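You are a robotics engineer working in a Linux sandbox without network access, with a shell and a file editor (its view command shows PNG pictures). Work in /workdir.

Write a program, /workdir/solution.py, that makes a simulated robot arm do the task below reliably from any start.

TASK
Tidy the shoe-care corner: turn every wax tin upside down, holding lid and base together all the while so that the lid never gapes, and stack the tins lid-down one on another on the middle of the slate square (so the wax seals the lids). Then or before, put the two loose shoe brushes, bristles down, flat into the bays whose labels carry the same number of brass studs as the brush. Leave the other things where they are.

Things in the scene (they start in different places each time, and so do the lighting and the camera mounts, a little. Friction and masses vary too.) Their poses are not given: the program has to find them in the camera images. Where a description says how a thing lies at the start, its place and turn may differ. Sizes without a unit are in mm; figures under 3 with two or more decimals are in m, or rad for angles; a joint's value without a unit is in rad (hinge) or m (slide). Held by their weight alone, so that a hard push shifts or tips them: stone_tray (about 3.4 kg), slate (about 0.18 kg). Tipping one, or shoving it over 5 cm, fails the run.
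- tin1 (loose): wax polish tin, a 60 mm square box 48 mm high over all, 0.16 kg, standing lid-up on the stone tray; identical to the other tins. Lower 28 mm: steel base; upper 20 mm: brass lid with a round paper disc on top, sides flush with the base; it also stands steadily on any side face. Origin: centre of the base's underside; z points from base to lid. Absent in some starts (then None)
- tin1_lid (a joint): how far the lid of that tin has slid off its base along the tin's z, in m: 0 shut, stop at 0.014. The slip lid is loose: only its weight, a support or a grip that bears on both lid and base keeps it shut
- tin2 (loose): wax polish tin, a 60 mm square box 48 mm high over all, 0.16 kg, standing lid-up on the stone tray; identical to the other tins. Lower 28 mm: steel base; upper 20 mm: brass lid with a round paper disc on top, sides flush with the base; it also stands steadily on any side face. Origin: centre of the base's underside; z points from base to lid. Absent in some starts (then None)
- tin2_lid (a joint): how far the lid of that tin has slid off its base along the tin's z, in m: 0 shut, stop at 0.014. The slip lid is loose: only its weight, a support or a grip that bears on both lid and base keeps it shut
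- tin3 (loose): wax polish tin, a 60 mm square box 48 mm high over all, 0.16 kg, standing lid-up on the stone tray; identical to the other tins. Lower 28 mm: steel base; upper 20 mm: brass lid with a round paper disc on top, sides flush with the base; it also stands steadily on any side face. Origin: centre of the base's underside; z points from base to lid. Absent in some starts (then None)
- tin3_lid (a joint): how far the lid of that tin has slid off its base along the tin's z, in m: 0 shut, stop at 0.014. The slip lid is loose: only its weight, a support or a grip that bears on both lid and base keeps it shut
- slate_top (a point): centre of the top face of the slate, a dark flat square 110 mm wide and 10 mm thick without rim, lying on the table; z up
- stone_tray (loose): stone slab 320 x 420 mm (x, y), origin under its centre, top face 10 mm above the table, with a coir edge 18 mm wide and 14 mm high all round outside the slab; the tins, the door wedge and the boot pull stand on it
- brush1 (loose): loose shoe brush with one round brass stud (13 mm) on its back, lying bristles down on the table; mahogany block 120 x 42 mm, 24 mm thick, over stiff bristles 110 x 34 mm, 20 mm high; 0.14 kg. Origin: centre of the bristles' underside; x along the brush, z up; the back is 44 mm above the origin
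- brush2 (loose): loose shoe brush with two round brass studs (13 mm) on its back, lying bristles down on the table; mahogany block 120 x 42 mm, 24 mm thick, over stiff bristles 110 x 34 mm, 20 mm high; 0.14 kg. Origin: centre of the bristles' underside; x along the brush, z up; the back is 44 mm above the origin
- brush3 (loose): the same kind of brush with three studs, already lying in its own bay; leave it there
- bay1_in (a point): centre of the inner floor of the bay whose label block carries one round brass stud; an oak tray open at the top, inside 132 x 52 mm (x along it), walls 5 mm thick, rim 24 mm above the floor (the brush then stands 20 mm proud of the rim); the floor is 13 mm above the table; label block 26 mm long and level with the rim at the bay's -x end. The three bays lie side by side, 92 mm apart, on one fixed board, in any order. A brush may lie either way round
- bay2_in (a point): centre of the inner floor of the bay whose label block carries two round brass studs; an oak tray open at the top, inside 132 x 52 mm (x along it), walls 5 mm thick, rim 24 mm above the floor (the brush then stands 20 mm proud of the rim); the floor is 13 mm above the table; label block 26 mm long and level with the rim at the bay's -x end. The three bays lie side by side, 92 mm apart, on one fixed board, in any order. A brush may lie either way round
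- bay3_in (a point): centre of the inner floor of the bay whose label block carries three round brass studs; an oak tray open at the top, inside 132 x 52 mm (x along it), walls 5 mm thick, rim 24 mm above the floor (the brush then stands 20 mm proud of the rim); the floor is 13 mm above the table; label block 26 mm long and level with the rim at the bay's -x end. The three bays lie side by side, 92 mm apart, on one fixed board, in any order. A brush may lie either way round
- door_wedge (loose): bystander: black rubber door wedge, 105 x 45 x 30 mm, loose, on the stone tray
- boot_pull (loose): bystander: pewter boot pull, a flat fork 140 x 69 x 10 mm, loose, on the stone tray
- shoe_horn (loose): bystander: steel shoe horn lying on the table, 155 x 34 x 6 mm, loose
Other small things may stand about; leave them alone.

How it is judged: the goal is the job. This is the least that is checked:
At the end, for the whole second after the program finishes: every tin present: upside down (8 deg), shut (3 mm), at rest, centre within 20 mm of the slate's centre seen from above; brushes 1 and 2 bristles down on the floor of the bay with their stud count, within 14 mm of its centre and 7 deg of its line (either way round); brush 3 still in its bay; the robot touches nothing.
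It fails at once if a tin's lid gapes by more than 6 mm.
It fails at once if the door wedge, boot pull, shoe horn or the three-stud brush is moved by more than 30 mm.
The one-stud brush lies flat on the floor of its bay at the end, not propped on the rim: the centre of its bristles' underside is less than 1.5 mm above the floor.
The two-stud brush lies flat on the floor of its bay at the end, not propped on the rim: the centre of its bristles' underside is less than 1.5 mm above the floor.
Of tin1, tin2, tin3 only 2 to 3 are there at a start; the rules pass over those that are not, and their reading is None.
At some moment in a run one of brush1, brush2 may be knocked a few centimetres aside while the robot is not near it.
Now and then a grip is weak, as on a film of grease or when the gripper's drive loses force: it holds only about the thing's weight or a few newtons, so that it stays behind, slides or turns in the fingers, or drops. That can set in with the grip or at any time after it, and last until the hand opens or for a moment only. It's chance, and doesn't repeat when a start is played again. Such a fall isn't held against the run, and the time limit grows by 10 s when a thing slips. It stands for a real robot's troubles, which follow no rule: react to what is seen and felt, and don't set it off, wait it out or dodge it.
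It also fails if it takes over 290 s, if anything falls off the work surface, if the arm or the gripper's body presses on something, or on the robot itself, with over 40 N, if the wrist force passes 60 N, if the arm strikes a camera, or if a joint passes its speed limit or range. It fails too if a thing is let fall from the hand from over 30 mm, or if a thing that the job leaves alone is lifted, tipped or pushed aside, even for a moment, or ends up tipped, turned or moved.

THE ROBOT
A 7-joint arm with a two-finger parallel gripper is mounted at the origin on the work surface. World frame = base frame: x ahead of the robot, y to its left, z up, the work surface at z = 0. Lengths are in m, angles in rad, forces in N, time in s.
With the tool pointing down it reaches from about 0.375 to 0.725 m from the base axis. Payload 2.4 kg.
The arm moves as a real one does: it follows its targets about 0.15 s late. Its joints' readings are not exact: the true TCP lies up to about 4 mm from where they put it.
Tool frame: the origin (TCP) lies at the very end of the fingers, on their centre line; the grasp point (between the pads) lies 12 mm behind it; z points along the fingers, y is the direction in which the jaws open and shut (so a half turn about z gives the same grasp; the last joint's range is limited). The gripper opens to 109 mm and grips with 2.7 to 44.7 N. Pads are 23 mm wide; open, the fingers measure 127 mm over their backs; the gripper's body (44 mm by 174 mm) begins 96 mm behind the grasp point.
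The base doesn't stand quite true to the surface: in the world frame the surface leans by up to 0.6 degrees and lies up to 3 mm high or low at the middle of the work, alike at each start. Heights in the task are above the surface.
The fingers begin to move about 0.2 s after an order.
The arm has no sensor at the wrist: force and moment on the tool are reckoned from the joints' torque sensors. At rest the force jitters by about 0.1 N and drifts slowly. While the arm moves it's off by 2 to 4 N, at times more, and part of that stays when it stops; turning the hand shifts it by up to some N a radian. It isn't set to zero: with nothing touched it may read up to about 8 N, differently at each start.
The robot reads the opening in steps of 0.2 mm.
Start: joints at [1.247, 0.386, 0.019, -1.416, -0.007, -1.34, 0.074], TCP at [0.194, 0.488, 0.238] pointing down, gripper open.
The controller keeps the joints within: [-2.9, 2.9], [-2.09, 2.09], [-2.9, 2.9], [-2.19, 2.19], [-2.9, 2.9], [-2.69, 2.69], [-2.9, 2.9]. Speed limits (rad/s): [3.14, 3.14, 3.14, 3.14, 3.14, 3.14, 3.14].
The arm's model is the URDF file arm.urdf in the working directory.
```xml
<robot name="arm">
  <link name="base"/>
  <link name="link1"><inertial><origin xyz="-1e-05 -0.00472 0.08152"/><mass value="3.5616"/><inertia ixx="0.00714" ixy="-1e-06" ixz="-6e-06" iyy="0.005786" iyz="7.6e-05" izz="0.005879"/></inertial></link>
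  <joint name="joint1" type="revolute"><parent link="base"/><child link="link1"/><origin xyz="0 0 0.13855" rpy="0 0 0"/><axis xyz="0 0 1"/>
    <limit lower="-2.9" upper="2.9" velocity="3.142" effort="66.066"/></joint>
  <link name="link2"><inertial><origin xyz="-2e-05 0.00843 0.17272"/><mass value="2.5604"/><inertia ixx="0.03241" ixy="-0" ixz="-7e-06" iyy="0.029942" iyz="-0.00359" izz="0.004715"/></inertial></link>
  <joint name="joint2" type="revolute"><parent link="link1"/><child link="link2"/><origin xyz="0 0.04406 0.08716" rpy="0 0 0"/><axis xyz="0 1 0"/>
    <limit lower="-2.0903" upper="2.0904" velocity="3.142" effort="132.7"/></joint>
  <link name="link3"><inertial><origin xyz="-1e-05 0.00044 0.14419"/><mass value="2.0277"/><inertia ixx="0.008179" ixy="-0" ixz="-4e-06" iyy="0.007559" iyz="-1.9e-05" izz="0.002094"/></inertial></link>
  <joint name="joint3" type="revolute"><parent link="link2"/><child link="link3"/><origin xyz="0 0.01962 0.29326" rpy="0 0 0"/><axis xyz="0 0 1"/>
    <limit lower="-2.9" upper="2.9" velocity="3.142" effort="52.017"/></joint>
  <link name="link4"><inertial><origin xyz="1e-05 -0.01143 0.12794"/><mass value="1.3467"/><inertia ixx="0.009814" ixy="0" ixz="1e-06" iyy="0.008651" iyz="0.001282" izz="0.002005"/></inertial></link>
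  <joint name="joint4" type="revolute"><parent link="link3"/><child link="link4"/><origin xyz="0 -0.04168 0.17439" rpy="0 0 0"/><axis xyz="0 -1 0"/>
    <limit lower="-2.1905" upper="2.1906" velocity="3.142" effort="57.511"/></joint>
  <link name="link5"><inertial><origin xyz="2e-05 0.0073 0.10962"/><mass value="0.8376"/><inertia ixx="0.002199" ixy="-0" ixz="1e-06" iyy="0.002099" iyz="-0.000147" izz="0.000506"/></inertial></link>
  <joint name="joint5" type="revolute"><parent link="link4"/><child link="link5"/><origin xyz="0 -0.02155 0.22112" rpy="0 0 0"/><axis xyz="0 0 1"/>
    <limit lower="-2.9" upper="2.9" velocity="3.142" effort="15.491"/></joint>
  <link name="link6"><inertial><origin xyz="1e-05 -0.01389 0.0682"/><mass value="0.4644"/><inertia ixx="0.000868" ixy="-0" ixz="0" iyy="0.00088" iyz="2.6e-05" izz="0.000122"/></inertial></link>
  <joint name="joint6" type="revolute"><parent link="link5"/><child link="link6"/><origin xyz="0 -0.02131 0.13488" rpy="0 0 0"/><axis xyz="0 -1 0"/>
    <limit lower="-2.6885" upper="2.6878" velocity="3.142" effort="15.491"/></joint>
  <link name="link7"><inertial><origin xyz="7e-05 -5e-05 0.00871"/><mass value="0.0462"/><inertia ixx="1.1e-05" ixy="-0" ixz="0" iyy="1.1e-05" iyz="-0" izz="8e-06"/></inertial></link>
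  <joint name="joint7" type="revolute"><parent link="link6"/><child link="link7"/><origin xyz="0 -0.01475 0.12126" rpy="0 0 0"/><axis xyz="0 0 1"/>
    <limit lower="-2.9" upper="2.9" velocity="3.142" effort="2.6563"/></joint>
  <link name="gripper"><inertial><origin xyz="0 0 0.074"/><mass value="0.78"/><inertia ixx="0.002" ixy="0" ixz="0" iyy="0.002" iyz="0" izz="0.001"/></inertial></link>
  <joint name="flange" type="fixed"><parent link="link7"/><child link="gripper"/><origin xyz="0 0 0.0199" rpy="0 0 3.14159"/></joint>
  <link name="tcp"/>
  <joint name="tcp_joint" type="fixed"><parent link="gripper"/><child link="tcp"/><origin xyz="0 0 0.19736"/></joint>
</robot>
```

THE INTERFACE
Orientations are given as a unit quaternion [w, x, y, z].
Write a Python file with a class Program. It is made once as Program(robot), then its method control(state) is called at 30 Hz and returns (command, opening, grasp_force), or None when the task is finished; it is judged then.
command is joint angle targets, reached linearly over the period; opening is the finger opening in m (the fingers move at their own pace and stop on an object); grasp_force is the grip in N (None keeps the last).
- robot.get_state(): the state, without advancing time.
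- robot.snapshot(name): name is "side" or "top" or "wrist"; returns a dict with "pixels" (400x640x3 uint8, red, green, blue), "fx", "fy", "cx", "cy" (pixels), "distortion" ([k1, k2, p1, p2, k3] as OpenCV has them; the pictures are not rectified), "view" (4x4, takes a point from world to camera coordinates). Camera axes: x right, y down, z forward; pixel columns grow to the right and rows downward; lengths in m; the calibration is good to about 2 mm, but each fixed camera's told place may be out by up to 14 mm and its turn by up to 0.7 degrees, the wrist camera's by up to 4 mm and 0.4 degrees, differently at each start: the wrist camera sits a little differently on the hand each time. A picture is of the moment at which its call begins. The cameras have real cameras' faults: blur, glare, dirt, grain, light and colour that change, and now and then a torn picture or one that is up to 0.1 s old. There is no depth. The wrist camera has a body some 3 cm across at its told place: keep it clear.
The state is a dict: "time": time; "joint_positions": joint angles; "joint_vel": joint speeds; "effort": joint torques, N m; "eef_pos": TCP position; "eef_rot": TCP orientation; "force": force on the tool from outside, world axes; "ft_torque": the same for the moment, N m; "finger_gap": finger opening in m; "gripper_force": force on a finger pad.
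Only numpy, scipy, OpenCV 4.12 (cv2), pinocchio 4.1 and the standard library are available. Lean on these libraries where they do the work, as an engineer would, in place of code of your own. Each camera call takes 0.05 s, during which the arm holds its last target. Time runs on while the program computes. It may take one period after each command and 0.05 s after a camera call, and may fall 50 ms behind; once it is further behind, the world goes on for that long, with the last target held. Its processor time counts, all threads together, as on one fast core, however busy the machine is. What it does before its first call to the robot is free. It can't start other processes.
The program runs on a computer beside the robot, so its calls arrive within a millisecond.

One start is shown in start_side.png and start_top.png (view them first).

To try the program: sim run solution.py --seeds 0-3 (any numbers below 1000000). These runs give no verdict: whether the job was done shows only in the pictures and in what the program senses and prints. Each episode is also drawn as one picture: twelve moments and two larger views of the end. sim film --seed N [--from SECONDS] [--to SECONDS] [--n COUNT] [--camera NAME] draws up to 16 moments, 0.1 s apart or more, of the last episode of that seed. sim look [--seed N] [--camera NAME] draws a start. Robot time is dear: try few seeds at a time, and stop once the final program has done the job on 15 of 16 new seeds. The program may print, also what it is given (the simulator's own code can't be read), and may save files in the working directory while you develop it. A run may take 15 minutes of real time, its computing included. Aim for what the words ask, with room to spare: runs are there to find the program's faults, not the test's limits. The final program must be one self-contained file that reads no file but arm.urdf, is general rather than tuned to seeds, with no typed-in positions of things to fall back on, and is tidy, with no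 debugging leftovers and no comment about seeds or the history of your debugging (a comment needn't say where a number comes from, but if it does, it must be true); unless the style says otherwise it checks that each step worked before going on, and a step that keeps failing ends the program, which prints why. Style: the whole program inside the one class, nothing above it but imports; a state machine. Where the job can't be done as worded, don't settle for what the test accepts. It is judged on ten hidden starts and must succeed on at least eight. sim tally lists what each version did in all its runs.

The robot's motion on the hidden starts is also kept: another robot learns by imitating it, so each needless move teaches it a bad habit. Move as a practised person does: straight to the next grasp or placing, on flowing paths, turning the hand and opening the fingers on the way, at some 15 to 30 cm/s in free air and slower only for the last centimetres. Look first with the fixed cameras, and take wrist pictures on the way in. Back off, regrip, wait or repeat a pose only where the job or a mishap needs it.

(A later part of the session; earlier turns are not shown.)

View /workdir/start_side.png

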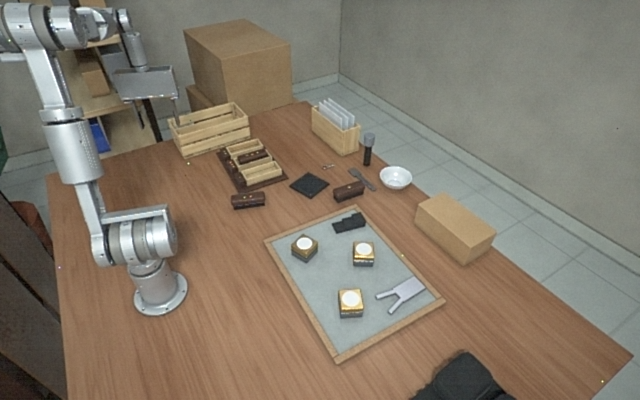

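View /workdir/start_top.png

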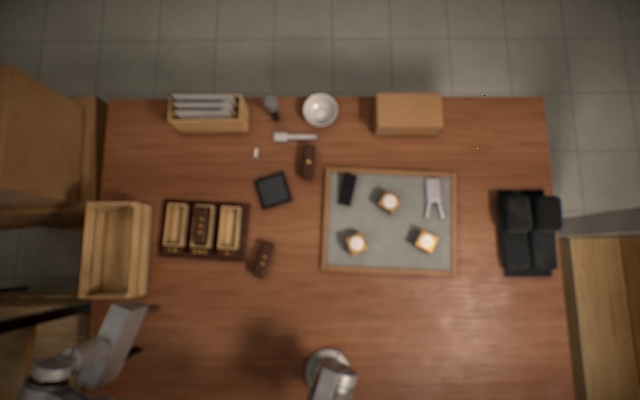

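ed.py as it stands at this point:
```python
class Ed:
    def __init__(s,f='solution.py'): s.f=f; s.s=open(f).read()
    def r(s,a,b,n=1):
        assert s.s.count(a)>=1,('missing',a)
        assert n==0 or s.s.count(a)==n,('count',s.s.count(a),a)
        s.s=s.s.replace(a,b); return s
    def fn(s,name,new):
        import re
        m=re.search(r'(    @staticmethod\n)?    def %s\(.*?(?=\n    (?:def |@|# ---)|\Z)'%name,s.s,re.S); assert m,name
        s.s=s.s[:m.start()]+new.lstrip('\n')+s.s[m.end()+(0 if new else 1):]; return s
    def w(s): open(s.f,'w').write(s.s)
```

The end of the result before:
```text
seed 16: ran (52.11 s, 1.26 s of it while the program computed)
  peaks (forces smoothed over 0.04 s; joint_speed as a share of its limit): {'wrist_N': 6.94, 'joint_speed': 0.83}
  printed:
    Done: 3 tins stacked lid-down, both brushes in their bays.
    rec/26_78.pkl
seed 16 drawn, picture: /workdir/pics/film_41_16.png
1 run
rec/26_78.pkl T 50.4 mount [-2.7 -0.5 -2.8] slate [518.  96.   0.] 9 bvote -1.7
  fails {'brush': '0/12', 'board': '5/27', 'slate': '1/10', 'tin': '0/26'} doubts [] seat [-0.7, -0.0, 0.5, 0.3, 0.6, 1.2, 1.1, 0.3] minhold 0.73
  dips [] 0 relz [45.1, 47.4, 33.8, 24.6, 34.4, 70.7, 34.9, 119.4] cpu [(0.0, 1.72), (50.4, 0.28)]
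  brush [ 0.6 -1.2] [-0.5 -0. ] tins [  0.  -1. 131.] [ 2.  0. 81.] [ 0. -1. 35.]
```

```bash
cd /workdir && md5sum solution.py && sim run solution.py --seeds 100-103
```

```text
f7953a0273506bbf3b7c62ede991ce75  solution.py
seed 100: ran (52.47 s, 1.22 s of it while the program computed)
  peaks (forces smoothed over 0.04 s; joint_speed as a share of its limit): {'wrist_N': 9.4, 'joint_speed': 0.74}
  printed:
    33.2 s: the tin is held too weakly.
    Done: 3 tins stacked lid-down, both brushes in their bays.
seed 101: ran (39.73 s, 1.14 s of it while the program computed)
  peaks (forces smoothed over 0.04 s; joint_speed as a share of its limit): {'wrist_N': 8.33, 'joint_speed': 0.72}
  printed:
    Done: 2 tins stacked lid-down, both brushes in their bays.
seed 102: ran (43.83 s, 1.33 s of it while the program computed)
  peaks (forces smoothed over 0.04 s; joint_speed as a share of its limit): {'wrist_N': 12.7, 'joint_speed': 0.71}
  printed:
    12.0 s: the brush is held too weakly.
    Done: 2 tins stacked lid-down, both brushes in their bays.
seed 103: ran (12.15 s, 1.68 s of it while the program computed)
  peaks (forces smoothed over 0.04 s; joint_speed as a share of its limit): {'wrist_N': 20.73, 'joint_speed': 0.26}
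  printed:
    6.8 s: the brush was reached for, but the hand met something.
    Stopped: a brush can't be found again in a pose that the hand can deal with.
seed 100 drawn, picture: /workdir/pics/film_45_100.png
seed 101 drawn, picture: /workdir/pics/film_45_101.png
seed 102 drawn, picture: /workdir/pics/film_45_102.png
seed 103 drawn, picture: /workdir/pics/film_45_103.png
4 run
```

View /workdir/pics/film_45_103.png

```bash
cd /workdir && sim film --seed 103 --from 2 --to 8 --n 16 --camera wrist
```

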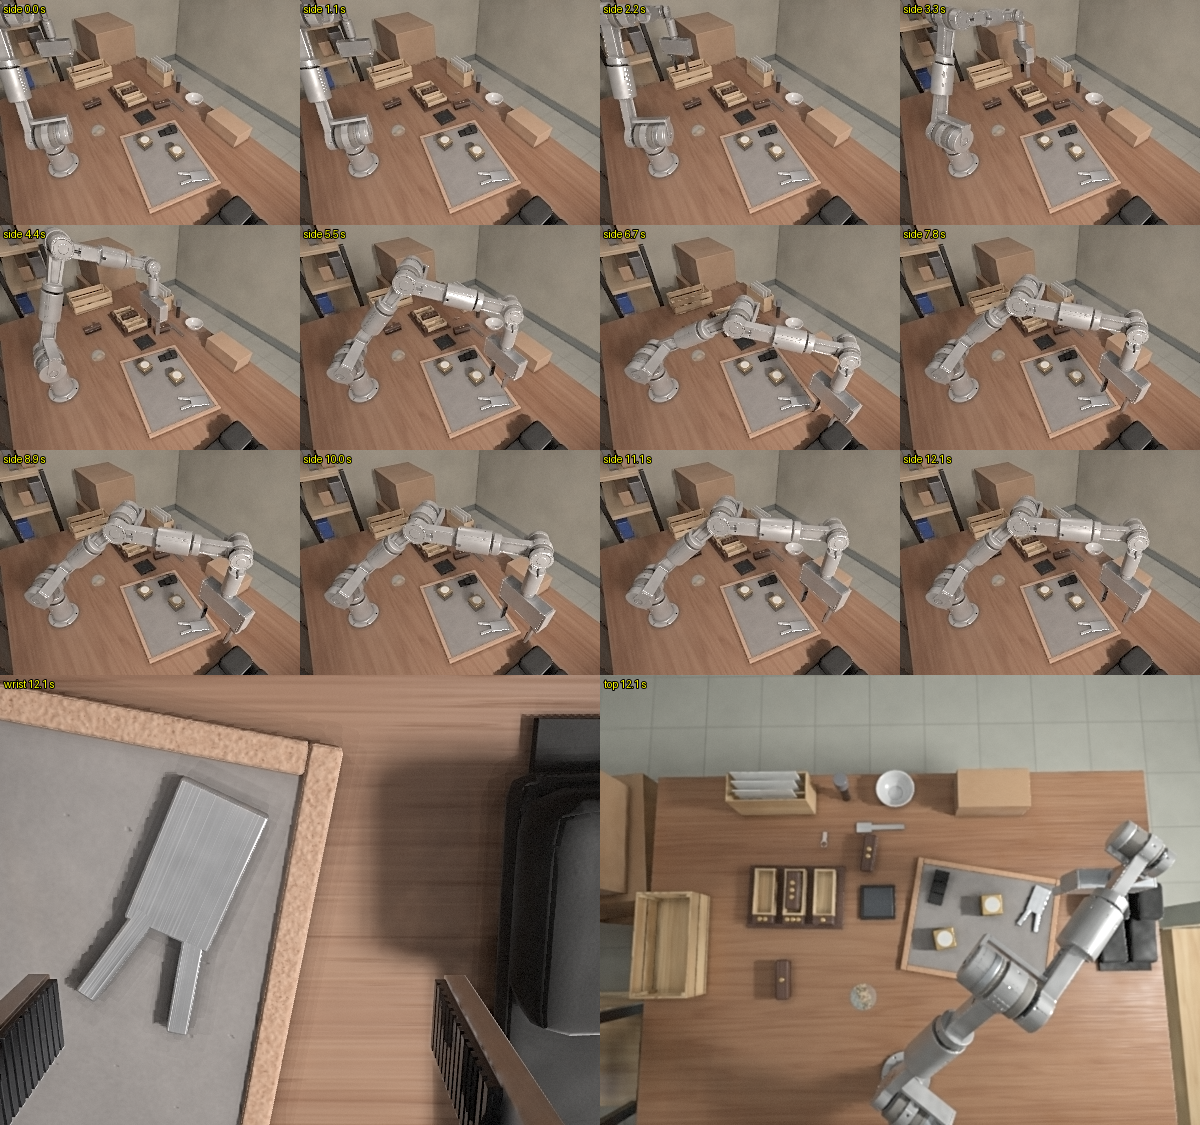

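```text
picture: /workdir/pics/part_2_103.png
```

```bash
cd /workdir && ls *.py data | head -60; cat grab.py 2>/dev/null; cat t3.py
```

```text
dev.py
e1.py
e2.py
e3.py
ed.py
fly.py
grab.py
lg.py
mont.py
rp.py
show.py
solution.py
summ.py
t1.py
t2.py
t3.py
t4.py
t5.py
t6.py
util.py
wrap.py

data:
g0_17018.pkl
g10_3007.pkl
g11_34855.pkl
g1_45493.pkl
g2_4811.pkl
g3_17776.pkl
g4_28409.pkl
g5_24228.pkl
g6_3155.pkl
g7_15741.pkl
g8_13966.pkl
g9_37641.pkl
import numpy as np, pickle, time, os
class Program:
    def __init__(s, robot):
        s.r=robot
    def control(s, st):
        d={'state':st}
        for n in ('top','side','wrist'):
            d[n]=[s.r.snapshot(n) for i in range(3)]
        os.makedirs('data',exist_ok=True)
        k=len(os.listdir('data'))
        pickle.dump(d,open('data/g%d_%d.pkl'%(k,int(abs(d['top'][0]['view'][0,3])*1e6)),'wb'))
        return None
from util import *
import time
from solution import Program
class Fake:
    def __init__(s,d): s.d=d;s.k=0
    def get_state(s): return s.d['state']
    def snapshot(s,n): s.k+=1; return s.d[n][s.k%3]
if __name__=='__main__':
  for d in starts():
    P=Program(Fake(d))
    try: next(P.survey())
    except StopIteration as e: pass
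    o=[]
    for b in P.brushes:
        t=time.process_time();j=P.plan_brush(b);o.append(j and (np.degrees([j.heading,j.end_heading]).round(),round(time.process_time()-t,2)))
    for b in P.brushes: b.done=True;b.at[:2]=P.board.at[:2]
    P.origin=np.r_[P.board.at[:2],.04,0,0];P.joints=P.posture(P.origin)
    for b in sorted(P.tins,key=lambda t: np.linalg.norm(t.at[:2] - P.slate.at[:2])):
        t=time.process_time();j=P.plan_tin(b);t=time.process_time()-t
        b.pitch=np.pi/2;b.at[2]=.04;b.at[3]=j.end_heading;P.origin=np.r_[b.at[:2],.03,j.end_heading,-.7];P.joints=P.posture(P.origin)
        k=P.plan_tin(b)
        o.append((np.degrees([np.arctan2(b.at[1],b.at[0]),j.heading,j.end_heading,k.heading,k.lean,k.end_heading]).round(),k.place,round(t,2)))
        b.done=True;b.pitch=np.pi;b.at[:3]=np.r_[P.slate.at[:2],P.stack_top()-.024];P.origin=np.r_[b.at[:3],k.end_heading,k.end_lean];P.joints=P.posture(P.origin)
    print(str(o).replace('array',''))
```

```bash
cd /workdir && sim run grab.py --seeds 103 | tail -2; sim run grab.py --seeds 20-43 | tail -1; ls data | wc -l
cat > t7.py <<'E'
from t3 import *
ims=[]
for i,d in enumerate(starts()):
    P=Program(Fake(d))
    try: next(P.survey())
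    except StopIteration as e: pass
    pics=P.first_pictures
    br=P.find_brushes(pics,5); tn=P.find_tins(pics)
    print(i,'br',[(round(s,2),*np.round(a[:2],2).tolist()) for s,a,_ in br],'tins',[round(s,2) for s,_,_ in tn])
    im=d['top'][0]['pixels'].copy()
    def dr(f,T,c):
        for cs,_ in f: cv2.polylines(im,[np.int32(P.project(pics[0],P.apply(T,cs)).round())],True,c,1)
    for b in P.brushes: dr(P.plate(.12,.042,.044,0),P.pose_of(b),(0,255,0))
    for b in P.tins: dr(P.plate(.06,.06,.024,0),P.pose_of(b),(0,0,255))
    dr(P.plate(.11,.11,.01,0),P.pose_of(P.slate),(255,0,0))
    dr(P.plate(.13,.05,.03,0),P.bay_pose(P.taken_slot),(0,255,255));dr(P.label_faces(1)[:1],P.label_pose(0),(255,0,255))
    dr(P.plate(.105,.045,.02,0),P.frame(*P.wedge[:2],.01,P.wedge[2]),(255,255,0))
    im=im[110:330,80:620].copy();cv2.putText(im,str(i),(5,20),0,.7,(255,255,0),2);ims.append(im)
mont(ims[12:],4,'a')
E
python t7.py
```

View /workdir/pics/a.png

```text
  peaks (forces smoothed over 0.04 s; joint_speed as a share of its limit): {'wrist_N': 0.02, 'joint_speed': 0.0}
1 run
24 run
37
0 br [(0.48, 0.32, 0.36), (0.44, 0.66, 0.08), (0.33, 0.52, -0.56), (0.27, 0.45, 0.55), (0.27, 0.45, -0.56)] tins [0.55, 0.55, 0.13]
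1 br [(0.57, 0.7, 0.02), (0.57, 0.32, 0.34), (0.26, 0.3, 0.11), (0.23, 0.44, 0.54), (0.22, 0.6, 0.43)] tins [0.62, 0.61, 0.11]
2 br [(0.48, 0.35, 0.3), (0.43, 0.68, 0.12), (0.29, 0.5, -0.56), (0.26, 0.4, 0.34), (0.19, 0.51, 0.5)] tins [0.59, 0.55, 0.13]
3 br [(0.4, 0.34, 0.31), (0.39, 0.67, 0.08), (0.35, 0.51, -0.56), (0.26, 0.46, 0.54), (0.25, 0.38, 0.38)] tins [0.62, 0.57, 0.57]
4 br [(0.46, 0.64, 0.11), (0.43, 0.28, 0.31), (0.34, 0.52, -0.56), (0.23, 0.68, 0.17), (0.23, 0.45, -0.56)] tins [0.62, 0.62, 0.58]
5 br [(0.54, 0.36, 0.28), (0.47, 0.66, 0.12), (0.29, 0.18, 0.26), (0.27, 0.15, 0.21), (0.27, 0.52, -0.56)] tins [0.62, 0.5, 0.12]
6 br [(0.52, 0.33, 0.34), (0.45, 0.66, 0.08), (0.31, 0.6, 0.11), (0.28, 0.46, -0.56), (0.23, 0.31, -0.34)] tins [0.6, 0.6, 0.59]
7 br [(0.47, 0.6, 0.1), (0.43, 0.37, 0.38), (0.31, 0.52, -0.56), (0.23, 0.44, -0.56), (0.21, 0.66, 0.15)] tins [0.58, 0.57, 0.54]
8 br [(0.55, 0.34, 0.27), (0.45, 0.66, 0.1), (0.3, 0.48, -0.56), (0.24, 0.6, 0.14), (0.24, 0.49, 0.49)] tins [0.58, 0.58, 0.15]
9 br [(0.57, 0.56, 0.08), (0.56, 0.3, 0.34), (0.35, 0.52, -0.56), (0.26, 0.44, 0.55), (0.23, 0.36, 0.34)] tins [0.58, 0.56, 0.54]
10 br [(0.55, 0.29, 0.32), (0.55, 0.66, 0.13), (0.37, 0.5, -0.56), (0.25, 0.35, 0.36), (0.22, 0.6, 0.14)] tins [0.61, 0.61, 0.54]
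11 br [(0.47, 0.63, 0.1), (0.42, 0.3, 0.3), (0.33, 0.51, -0.56), (0.28, 0.5, 0.46), (0.24, 0.36, 0.53)] tins [0.57, 0.56, 0.12]
12 br [(0.54, 0.29, 0.38), (0.47, 0.51, -0.56), (0.38, 0.66, 0.13), (0.31, 0.44, -0.55), (0.26, 0.52, 0.52)] tins [0.62, 0.59, 0.11]
13 br [(0.48, 0.35, 0.29), (0.42, 0.65, 0.12), (0.28, 0.28, 0.3), (0.27, 0.59, 0.15), (0.26, 0.46, -0.56)] tins [0.62, 0.62, 0.12]
14 br [(0.53, 0.66, 0.09), (0.52, 0.31, 0.35), (0.26, 0.5, -0.56), (0.21, 0.73, 0.07), (0.2, 0.61, 0.13)] tins [0.59, 0.56, 0.55]
15 br [(0.51, 0.28, 0.33), (0.43, 0.7, 0.12), (0.29, 0.52, -0.56), (0.25, 0.48, 0.47), (0.23, 0.34, 0.37)] tins [0.59, 0.56, 0.54]
16 br [(0.51, 0.31, 0.27), (0.46, 0.67, 0.14), (0.21, 0.52, -0.56), (0.2, 0.61, 0.15), (0.18, 0.25, 0.27)] tins [0.62, 0.6, 0.59]
17 br [(0.55, 0.32, 0.28), (0.51, 0.67, 0.04), (0.31, 0.5, -0.56), (0.25, 0.46, 0.53), (0.25, 0.38, 0.31)] tins [0.59, 0.57, 0.11]
18 br [(0.57, 0.61, 0.12), (0.51, 0.33, 0.29), (0.28, 0.67, 0.17), (0.27, 0.52, -0.56), (0.25, 0.18, 0.3)] tins [0.65, 0.64, 0.63]
19 br [(0.56, 0.35, 0.26), (0.52, 0.68, 0.08), (0.33, 0.52, -0.56), (0.22, 0.42, 0.26), (0.22, 0.49, 0.2)] tins [0.59, 0.58, 0.11]
20 br [(0.47, 0.32, 0.35), (0.42, 0.68, 0.1), (0.33, 0.49, 0.53), (0.25, 0.52, -0.56), (0.22, 0.39, 0.35)] tins [0.62, 0.6, 0.54]
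21 br [(0.6, 0.38, 0.2), (0.46, 0.66, 0.08), (0.33, 0.52, -0.56), (0.27, 0.45, 0.56), (0.23, 0.44, 0.24)] tins [0.6, 0.56, 0.13]
22 br [(0.53, 0.34, 0.3), (0.38, 0.66, 0.13), (0.34, 0.52, -0.56), (0.29, 0.45, -0.56), (0.22, 0.52, 0.51)] tins [0.57, 0.57, 0.56]
23 br [(0.58, 0.37, 0.25), (0.46, 0.66, 0.04), (0.28, 0.16, 0.2), (0.25, 0.52, -0.56), (0.24, 0.19, 0.27)] tins [0.62, 0.58, 0.1]
24 br [(0.5, 0.64, 0.07), (0.45, 0.35, 0.38), (0.32, 0.51, -0.55), (0.25, 0.48, 0.51), (0.2, 0.56, 0.52)] tins [0.53, 0.51, 0.5]
25 br [(0.46, 0.33, 0.28), (0.45, 0.65, 0.1), (0.23, 0.52, -0.56), (0.22, 0.4, 0.29), (0.2, 0.59, 0.12)] tins [0.51, 0.5, 0.48]
26 br [(0.63, 0.29, 0.34), (0.5, 0.65, 0.02), (0.29, 0.6, 0.05), (0.24, 0.36, 0.34), (0.23, 0.72, 0.05)] tins [0.59, 0.51, 0.51]
27 br [(0.55, 0.43, 0.43), (0.41, 0.65, 0.05), (0.33, 0.51, -0.56), (0.24, 0.59, 0.41), (0.22, 0.59, 0.08)] tins [0.65, 0.61, 0.58]
28 br [(0.59, 0.29, 0.3), (0.53, 0.63, 0.02), (0.25, 0.5, -0.56), (0.23, 0.43, -0.56), (0.22, 0.35, 0.28)] tins [0.6, 0.57, 0.56]
29 br [(0.53, 0.32, 0.38), (0.44, 0.67, 0.08), (0.32, 0.5, -0.56), (0.29, 0.51, 0.54), (0.25, 0.44, 0.54)] tins [0.63, 0.62, 0.58]
30 br [(0.53, 0.3, 0.34), (0.4, 0.68, 0.12), (0.31, 0.52, -0.56), (0.26, 0.36, 0.38), (0.25, 0.18, 0.35)] tins [0.62, 0.6, 0.11]
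31 br [(0.53, 0.35, 0.29), (0.47, 0.65, 0.12), (0.3, 0.46, -0.56), (0.28, 0.72, 0.13), (0.26, 0.42, 0.28)] tins [0.55, 0.53, 0.52]
32 br [(0.58, 0.3, 0.28), (0.53, 0.66, 0.14), (0.26, 0.45, 0.53), (0.23, 0.37, 0.28), (0.21, 0.52, 0.53)] tins [0.59, 0.52, 0.12]
33 br [(0.48, 0.58, 0.02), (0.48, 0.28, 0.32), (0.29, 0.51, -0.56), (0.19, 0.71, 0.04), (0.18, 0.35, 0.34)] tins [0.61, 0.57, 0.1]
34 br [(0.57, 0.28, 0.34), (0.46, 0.64, 0.02), (0.25, 0.52, -0.56), (0.25, 0.22, 0.37), (0.24, 0.58, 0.04)] tins [0.6, 0.58, 0.13]
35 br [(0.51, 0.35, 0.29), (0.35, 0.67, 0.13), (0.25, 0.51, -0.56), (0.24, 0.41, 0.33), (0.23, 0.49, 0.2)] tins [0.63, 0.59, 0.58]
36 br [(0.5, 0.65, 0.0), (0.45, 0.38, 0.29), (0.23, 0.52, -0.56), (0.22, 0.56, 0.49), (0.2, 0.59, 0.03)] tins [0.61, 0.57, 0.12]
```

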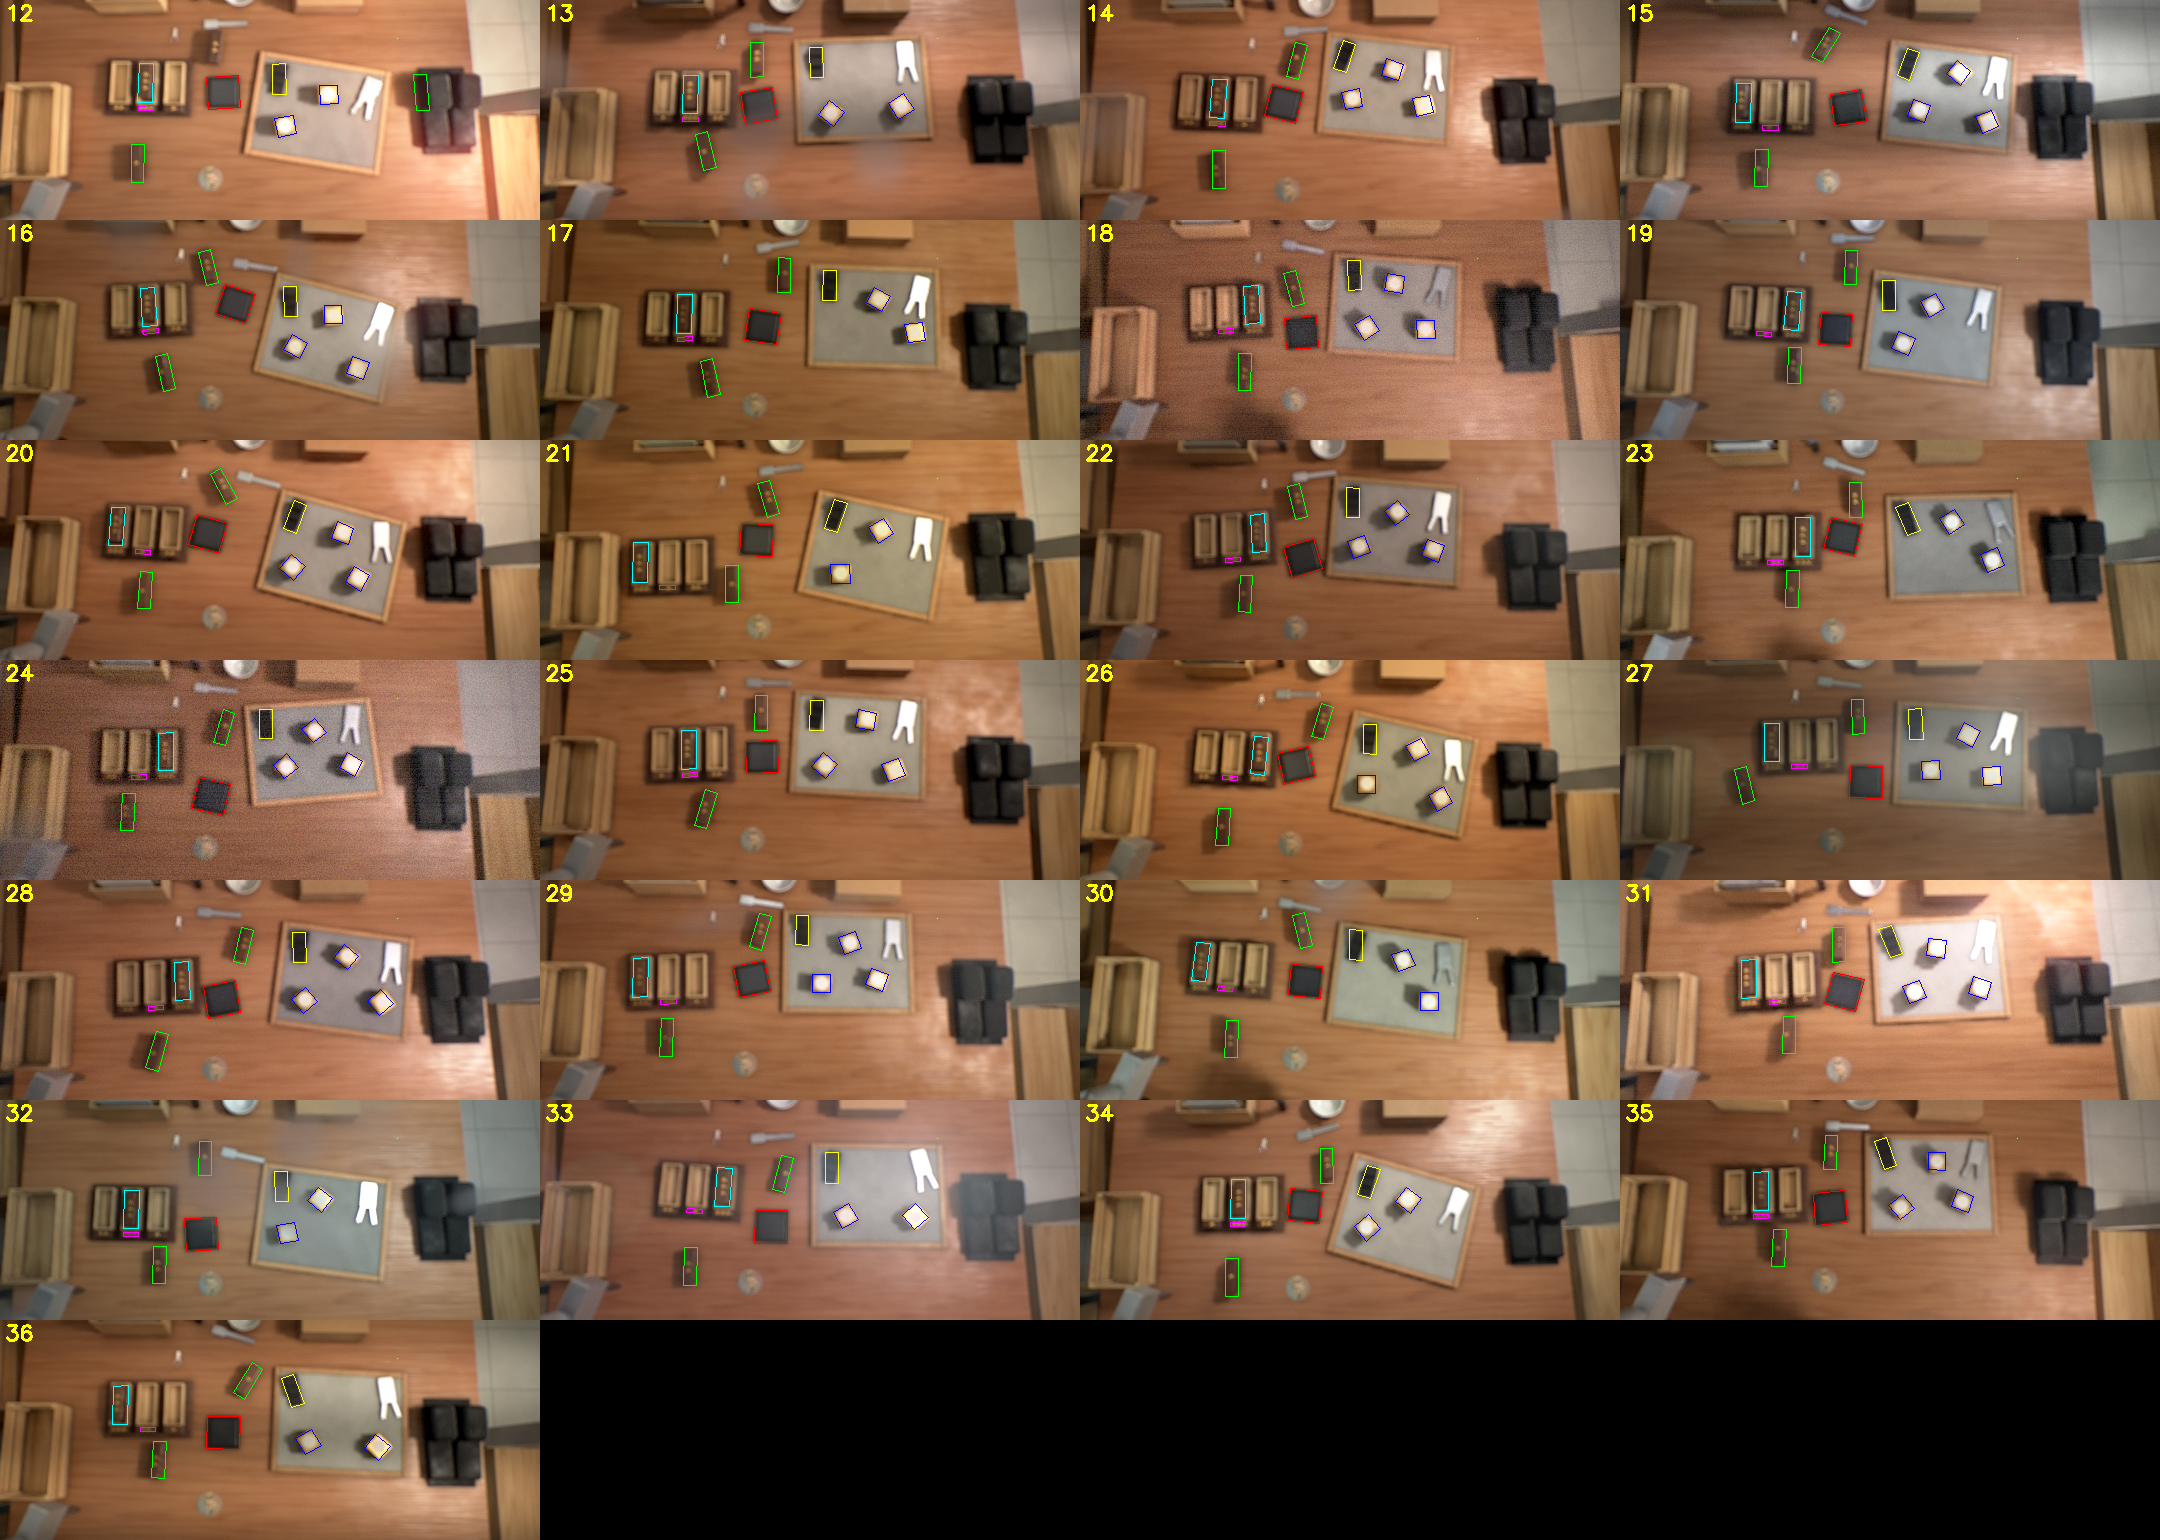

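```bash
cd /workdir && cat > t8.py <<'E'
from t3 import *
T=[];F=[]
for i,d in enumerate(starts()):
    P=Program(Fake(d))
    try: next(P.survey())
    except StopIteration as e: pass
    pics=P.first_pictures
    br=P.find_brushes(pics,6)
    for k,(s,a,own) in enumerate(br):
        true=k in ((0,2) if i==12 else (0,1))
        f=[s]
        for pic,xy in zip(pics,own):
            f.append(max(P.search(pic,P.plate(0.090, 0.026, 0.044, P.MAHOGANY) + P.brush_studs(n),np.eye(4),[a[2]],xy,.01,.002,P.MAHOGANY,0.,P.STUD_TONE).max() for n in (1,2)))
        pic=pics[0];pose=P.frame(*own[0],0,a[2])
        x,y=np.meshgrid(np.linspace(-.045,.045,10),[-.038,-.012,.012,.038])
        uv=P.project(pic,P.apply(pose,np.dstack([x,y,0*x+.04]))).astype('f')
        t=np.median(P.tones(cv2.remap(pic.pixels,uv,None,1)),axis=1)
        f+=[min(t[0,0],t[3,0])-t[1:3,0].mean(), t[1:3,1].mean()]
        (T if true else F).append(f+[i,*a[:2]])
T=np.array(T);F=np.array(F)
for X in T,F: print(np.percentile(X[:,:5],[0,3,10,50,90,97,100],axis=0).round(2))
pickle.dump((T,F),open('tf.pkl','wb'))
for w in ([1,0,0,0,0],[1,1,0,0,0],[1,.5,.5,0,0],[1,.5,0,1,0],[1,1,0,1,0],[1,.5,.5,1,0],[1,0,0,1,0]):
    t,f=T[:,:5]@w,F[:,:5]@w
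    print(w,t.min().round(2),f.max().round(2),min(t[T[:,5]==i].min()-f[F[:,5]==i].max() for i in range(37)).round(2),((t.mean()-f.mean())/(t.std()+f.std())).round(2))
E
python t8.py
```

```text
[[ 0.35  0.49  0.26 -0.26  0.2 ]
 [ 0.39  0.53  0.27 -0.23  0.21]
 [ 0.42  0.56  0.32 -0.17  0.29]
 [ 0.49  0.67  0.54 -0.09  0.46]
 [ 0.57  0.72  0.72  0.07  0.54]
 [ 0.59  0.73  0.79  0.15  0.56]
 [ 0.63  0.75  0.8   0.27  0.6 ]]
[[ 0.17  0.    0.   -1.29 -0.  ]
 [ 0.19  0.    0.   -0.65  0.25]
 [ 0.2   0.01  0.   -0.41  0.33]
 [ 0.24  0.13  0.17 -0.06  0.49]
 [ 0.31  0.31  0.27  0.24  0.57]
 [ 0.34  0.35  0.33  0.42  0.62]
 [ 0.47  0.4   0.4   0.55  0.65]]
[1, 0, 0, 0, 0] 0.35 0.47 -0.08 2.33
[1, 1, 0, 0, 0] 0.95 0.64 0.4 4.11
[1, 0.5, 0.5, 0, 0] 0.88 0.6 0.3 3.91
[1, 0.5, 0, 1, 0] 0.47 0.96 -0.29 1.19
[1, 1, 0, 1, 0] 0.77 1.11 -0.09 1.67
[1, 0.5, 0.5, 1, 0] 0.65 1.03 -0.02 1.53
[1, 0, 0, 1, 0] 0.16 0.91 -0.61 0.62
```

```bash
cd /workdir && cat > e4.py <<'E'
from ed import Ed
e=Ed()
e.r('''        """Candidates for brushes lying on the table."""''','''        """Candidates for brushes lying on the table, scored by their outline and by their studs."""''')
e.r('''        return self.find(pics, self.brush_faces(1), np.eye(4), np.radians(range(0, 180, 15)), 0.005, self.TABLE,
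                         count, allowed=lambda xy: ~self.on_tray(xy, 0.02))
''','''        found = []
        for score, at, own in self.find(pics, self.brush_faces(1), np.eye(4), np.radians(range(0, 180, 15)), 0.005,
                                        self.TABLE, count + 4, allowed=lambda xy: ~self.on_tray(xy, 0.02)):
            studs = max(self.stud_match(pic, self.back_faces(n), self.frame(*xy, 0.0, at[2]), 0.010)
                        for pic, xy in zip(pics, own) for n in (1, 2))
            found.append(((score + studs) / 2, at, own))
        return sorted(found, key=lambda f: -f[0])[:count]
''')
e.r('''    def stud_match(self, pic, faces, pose):
''','''    def stud_match(self, pic, faces, pose, reach=0.004):
        """How well studs fit a picture within reach of pose."""
''')
e.r('pose[:2, 3], 0.004, 0.001,\n','pose[:2, 3], reach, reach / 4,\n')
e.r('self.find_brushes(pics, 2) if score > 0.2]','self.find_brushes(pics, 2) if score > 0.3]')
e.w()
E
python e4.py; cat > t9.py <<'E'
from t3 import *
for i,d in enumerate(starts()):
    P=Program(Fake(d)); log=[]; f0=P.find
    def find(pics,faces,*a,**k):
        if faces is P.faces['slate'] and 'centre' not in k:
            log.append(('slate',[round(s,2) for s,_,_ in f0(pics,faces,*a,**dict(k,count=2))]))
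        r=f0(pics,faces,*a,**k); log.append([round(s,2) for s,_,_ in r]); return r
    P.find=find
    try: next(P.survey())
    except StopIteration as e: pass
    P.find=f0
    br=P.find_brushes(P.first_pictures,3)
    print(i,'tray',log[0],log[1],'rough',log[5],'slots',sorted(sum(log[6:12],[]))[::-1][:3],'br',[round(float(s),2) for s,a,_ in br])
E
python t9.py
```

```text
0 tray [0.69] ('slate', [0.76, 0.43]) rough [0.54, 0.43] slots [0.54, 0.36, 0.36] br [0.63, 0.58, 0.3]
1 tray [0.75] ('slate', [0.84, 0.43]) rough [0.54, 0.31] slots [0.64, 0.41, 0.34] br [0.67, 0.65, 0.26]
2 tray [0.71] ('slate', [0.82, 0.4]) rough [0.54, 0.31] slots [0.61, 0.45, 0.36] br [0.62, 0.59, 0.27]
3 tray [0.64] ('slate', [0.77, 0.34]) rough [0.52, 0.4] slots [0.54, 0.38, 0.34] br [0.52, 0.51, 0.3]
4 tray [0.66] ('slate', [0.83, 0.45]) rough [0.55, 0.36] slots [0.58, 0.46, 0.38] br [0.58, 0.57, 0.3]
5 tray [0.73] ('slate', [0.83, 0.38]) rough [0.55, 0.44] slots [0.63, 0.43, 0.37] br [0.64, 0.61, 0.25]
6 tray [0.66] ('slate', [0.75, 0.35]) rough [0.54, 0.34] slots [0.57, 0.44, 0.38] br [0.61, 0.57, 0.23]
7 tray [0.66] ('slate', [0.84, 0.38]) rough [0.56, 0.38] slots [0.56, 0.43, 0.37] br [0.61, 0.59, 0.29]
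8 tray [0.65] ('slate', [0.84, 0.44]) rough [0.55, 0.48] slots [0.59, 0.46, 0.39] br [0.58, 0.54, 0.27]
9 tray [0.67] ('slate', [0.82, 0.51]) rough [0.55, 0.33] slots [0.59, 0.35, 0.34] br [0.67, 0.64, 0.28]
10 tray [0.68] ('slate', [0.83, 0.47]) rough [0.57, 0.45] slots [0.63, 0.38, 0.33] br [0.68, 0.62, 0.3]
11 tray [0.71] ('slate', [0.82, 0.58]) rough [0.54, 0.45] slots [0.59, 0.45, 0.35] br [0.64, 0.53, 0.24]
12 tray [0.69] ('slate', [0.86, 0.56]) rough [0.59, 0.36] slots [0.59, 0.39, 0.36] br [0.64, 0.55, 0.3]
13 tray [0.66] ('slate', [0.77, 0.36]) rough [0.6, 0.41] slots [0.6, 0.46, 0.4] br [0.61, 0.56, 0.29]
14 tray [0.65] ('slate', [0.77, 0.48]) rough [0.54, 0.32] slots [0.6, 0.47, 0.41] br [0.62, 0.61, 0.23]
15 tray [0.63] ('slate', [0.83, 0.51]) rough [0.6, 0.48] slots [0.62, 0.41, 0.38] br [0.61, 0.54, 0.23]
16 tray [0.62] ('slate', [0.84, 0.43]) rough [0.59, 0.37] slots [0.62, 0.48, 0.4] br [0.6, 0.54, 0.24]
17 tray [0.7] ('slate', [0.83, 0.44]) rough [0.62, 0.4] slots [0.65, 0.46, 0.41] br [0.61, 0.6, 0.25]
18 tray [0.66] ('slate', [0.86, 0.41]) rough [0.56, 0.47] slots [0.57, 0.45, 0.33] br [0.66, 0.62, 0.32]
19 tray [0.71] ('slate', [0.85, 0.45]) rough [0.61, 0.52] slots [0.66, 0.47, 0.43] br [0.67, 0.63, 0.24]
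20 tray [0.67] ('slate', [0.79, 0.46]) rough [0.56, 0.38] slots [0.6, 0.4, 0.39] br [0.59, 0.55, 0.33]
21 tray [0.7] ('slate', [0.84, 0.46]) rough [0.52, 0.47] slots [0.58, 0.41, 0.39] br [0.67, 0.62, 0.3]
22 tray [0.65] ('slate', [0.83, 0.5]) rough [0.59, 0.46] slots [0.61, 0.46, 0.44] br [0.63, 0.54, 0.31]
23 tray [0.76] ('slate', [0.83, 0.37]) rough [0.55, 0.47] slots [0.61, 0.45, 0.4] br [0.65, 0.6, 0.28]
24 tray [0.63] ('slate', [0.83, 0.46]) rough [0.57, 0.46] slots [0.56, 0.47, 0.37] br [0.62, 0.59, 0.23]
25 tray [0.63] ('slate', [0.8, 0.45]) rough [0.53, 0.33] slots [0.56, 0.44, 0.38] br [0.58, 0.56, 0.23]
26 tray [0.67] ('slate', [0.79, 0.49]) rough [0.61, 0.53] slots [0.62, 0.48, 0.43] br [0.68, 0.58, 0.26]
27 tray [0.58] ('slate', [0.83, 0.45]) rough [0.56, 0.43] slots [0.58, 0.51, 0.38] br [0.6, 0.54, 0.28]
28 tray [0.67] ('slate', [0.81, 0.51]) rough [0.55, 0.48] slots [0.62, 0.45, 0.43] br [0.65, 0.6, 0.3]
29 tray [0.71] ('slate', [0.85, 0.46]) rough [0.56, 0.43] slots [0.6, 0.39, 0.35] br [0.58, 0.56, 0.28]
30 tray [0.7] ('slate', [0.87, 0.47]) rough [0.57, 0.44] slots [0.6, 0.37, 0.37] br [0.64, 0.56, 0.25]
31 tray [0.67] ('slate', [0.84, 0.4]) rough [0.56, 0.45] slots [0.63, 0.47, 0.41] br [0.64, 0.51, 0.33]
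32 tray [0.68] ('slate', [0.83, 0.44]) rough [0.58, 0.36] slots [0.63, 0.5, 0.43] br [0.66, 0.64, 0.24]
33 tray [0.68] ('slate', [0.86, 0.56]) rough [0.59, 0.52] slots [0.62, 0.49, 0.39] br [0.62, 0.61, 0.29]
34 tray [0.68] ('slate', [0.79, 0.42]) rough [0.61, 0.42] slots [0.61, 0.47, 0.38] br [0.66, 0.57, 0.25]
35 tray [0.72] ('slate', [0.83, 0.45]) rough [0.54, 0.34] slots [0.57, 0.42, 0.34] br [0.61, 0.55, 0.24]
36 tray [0.68] ('slate', [0.87, 0.46]) rough [0.55, 0.45] slots [0.61, 0.4, 0.34] br [0.6, 0.56, 0.22]
```

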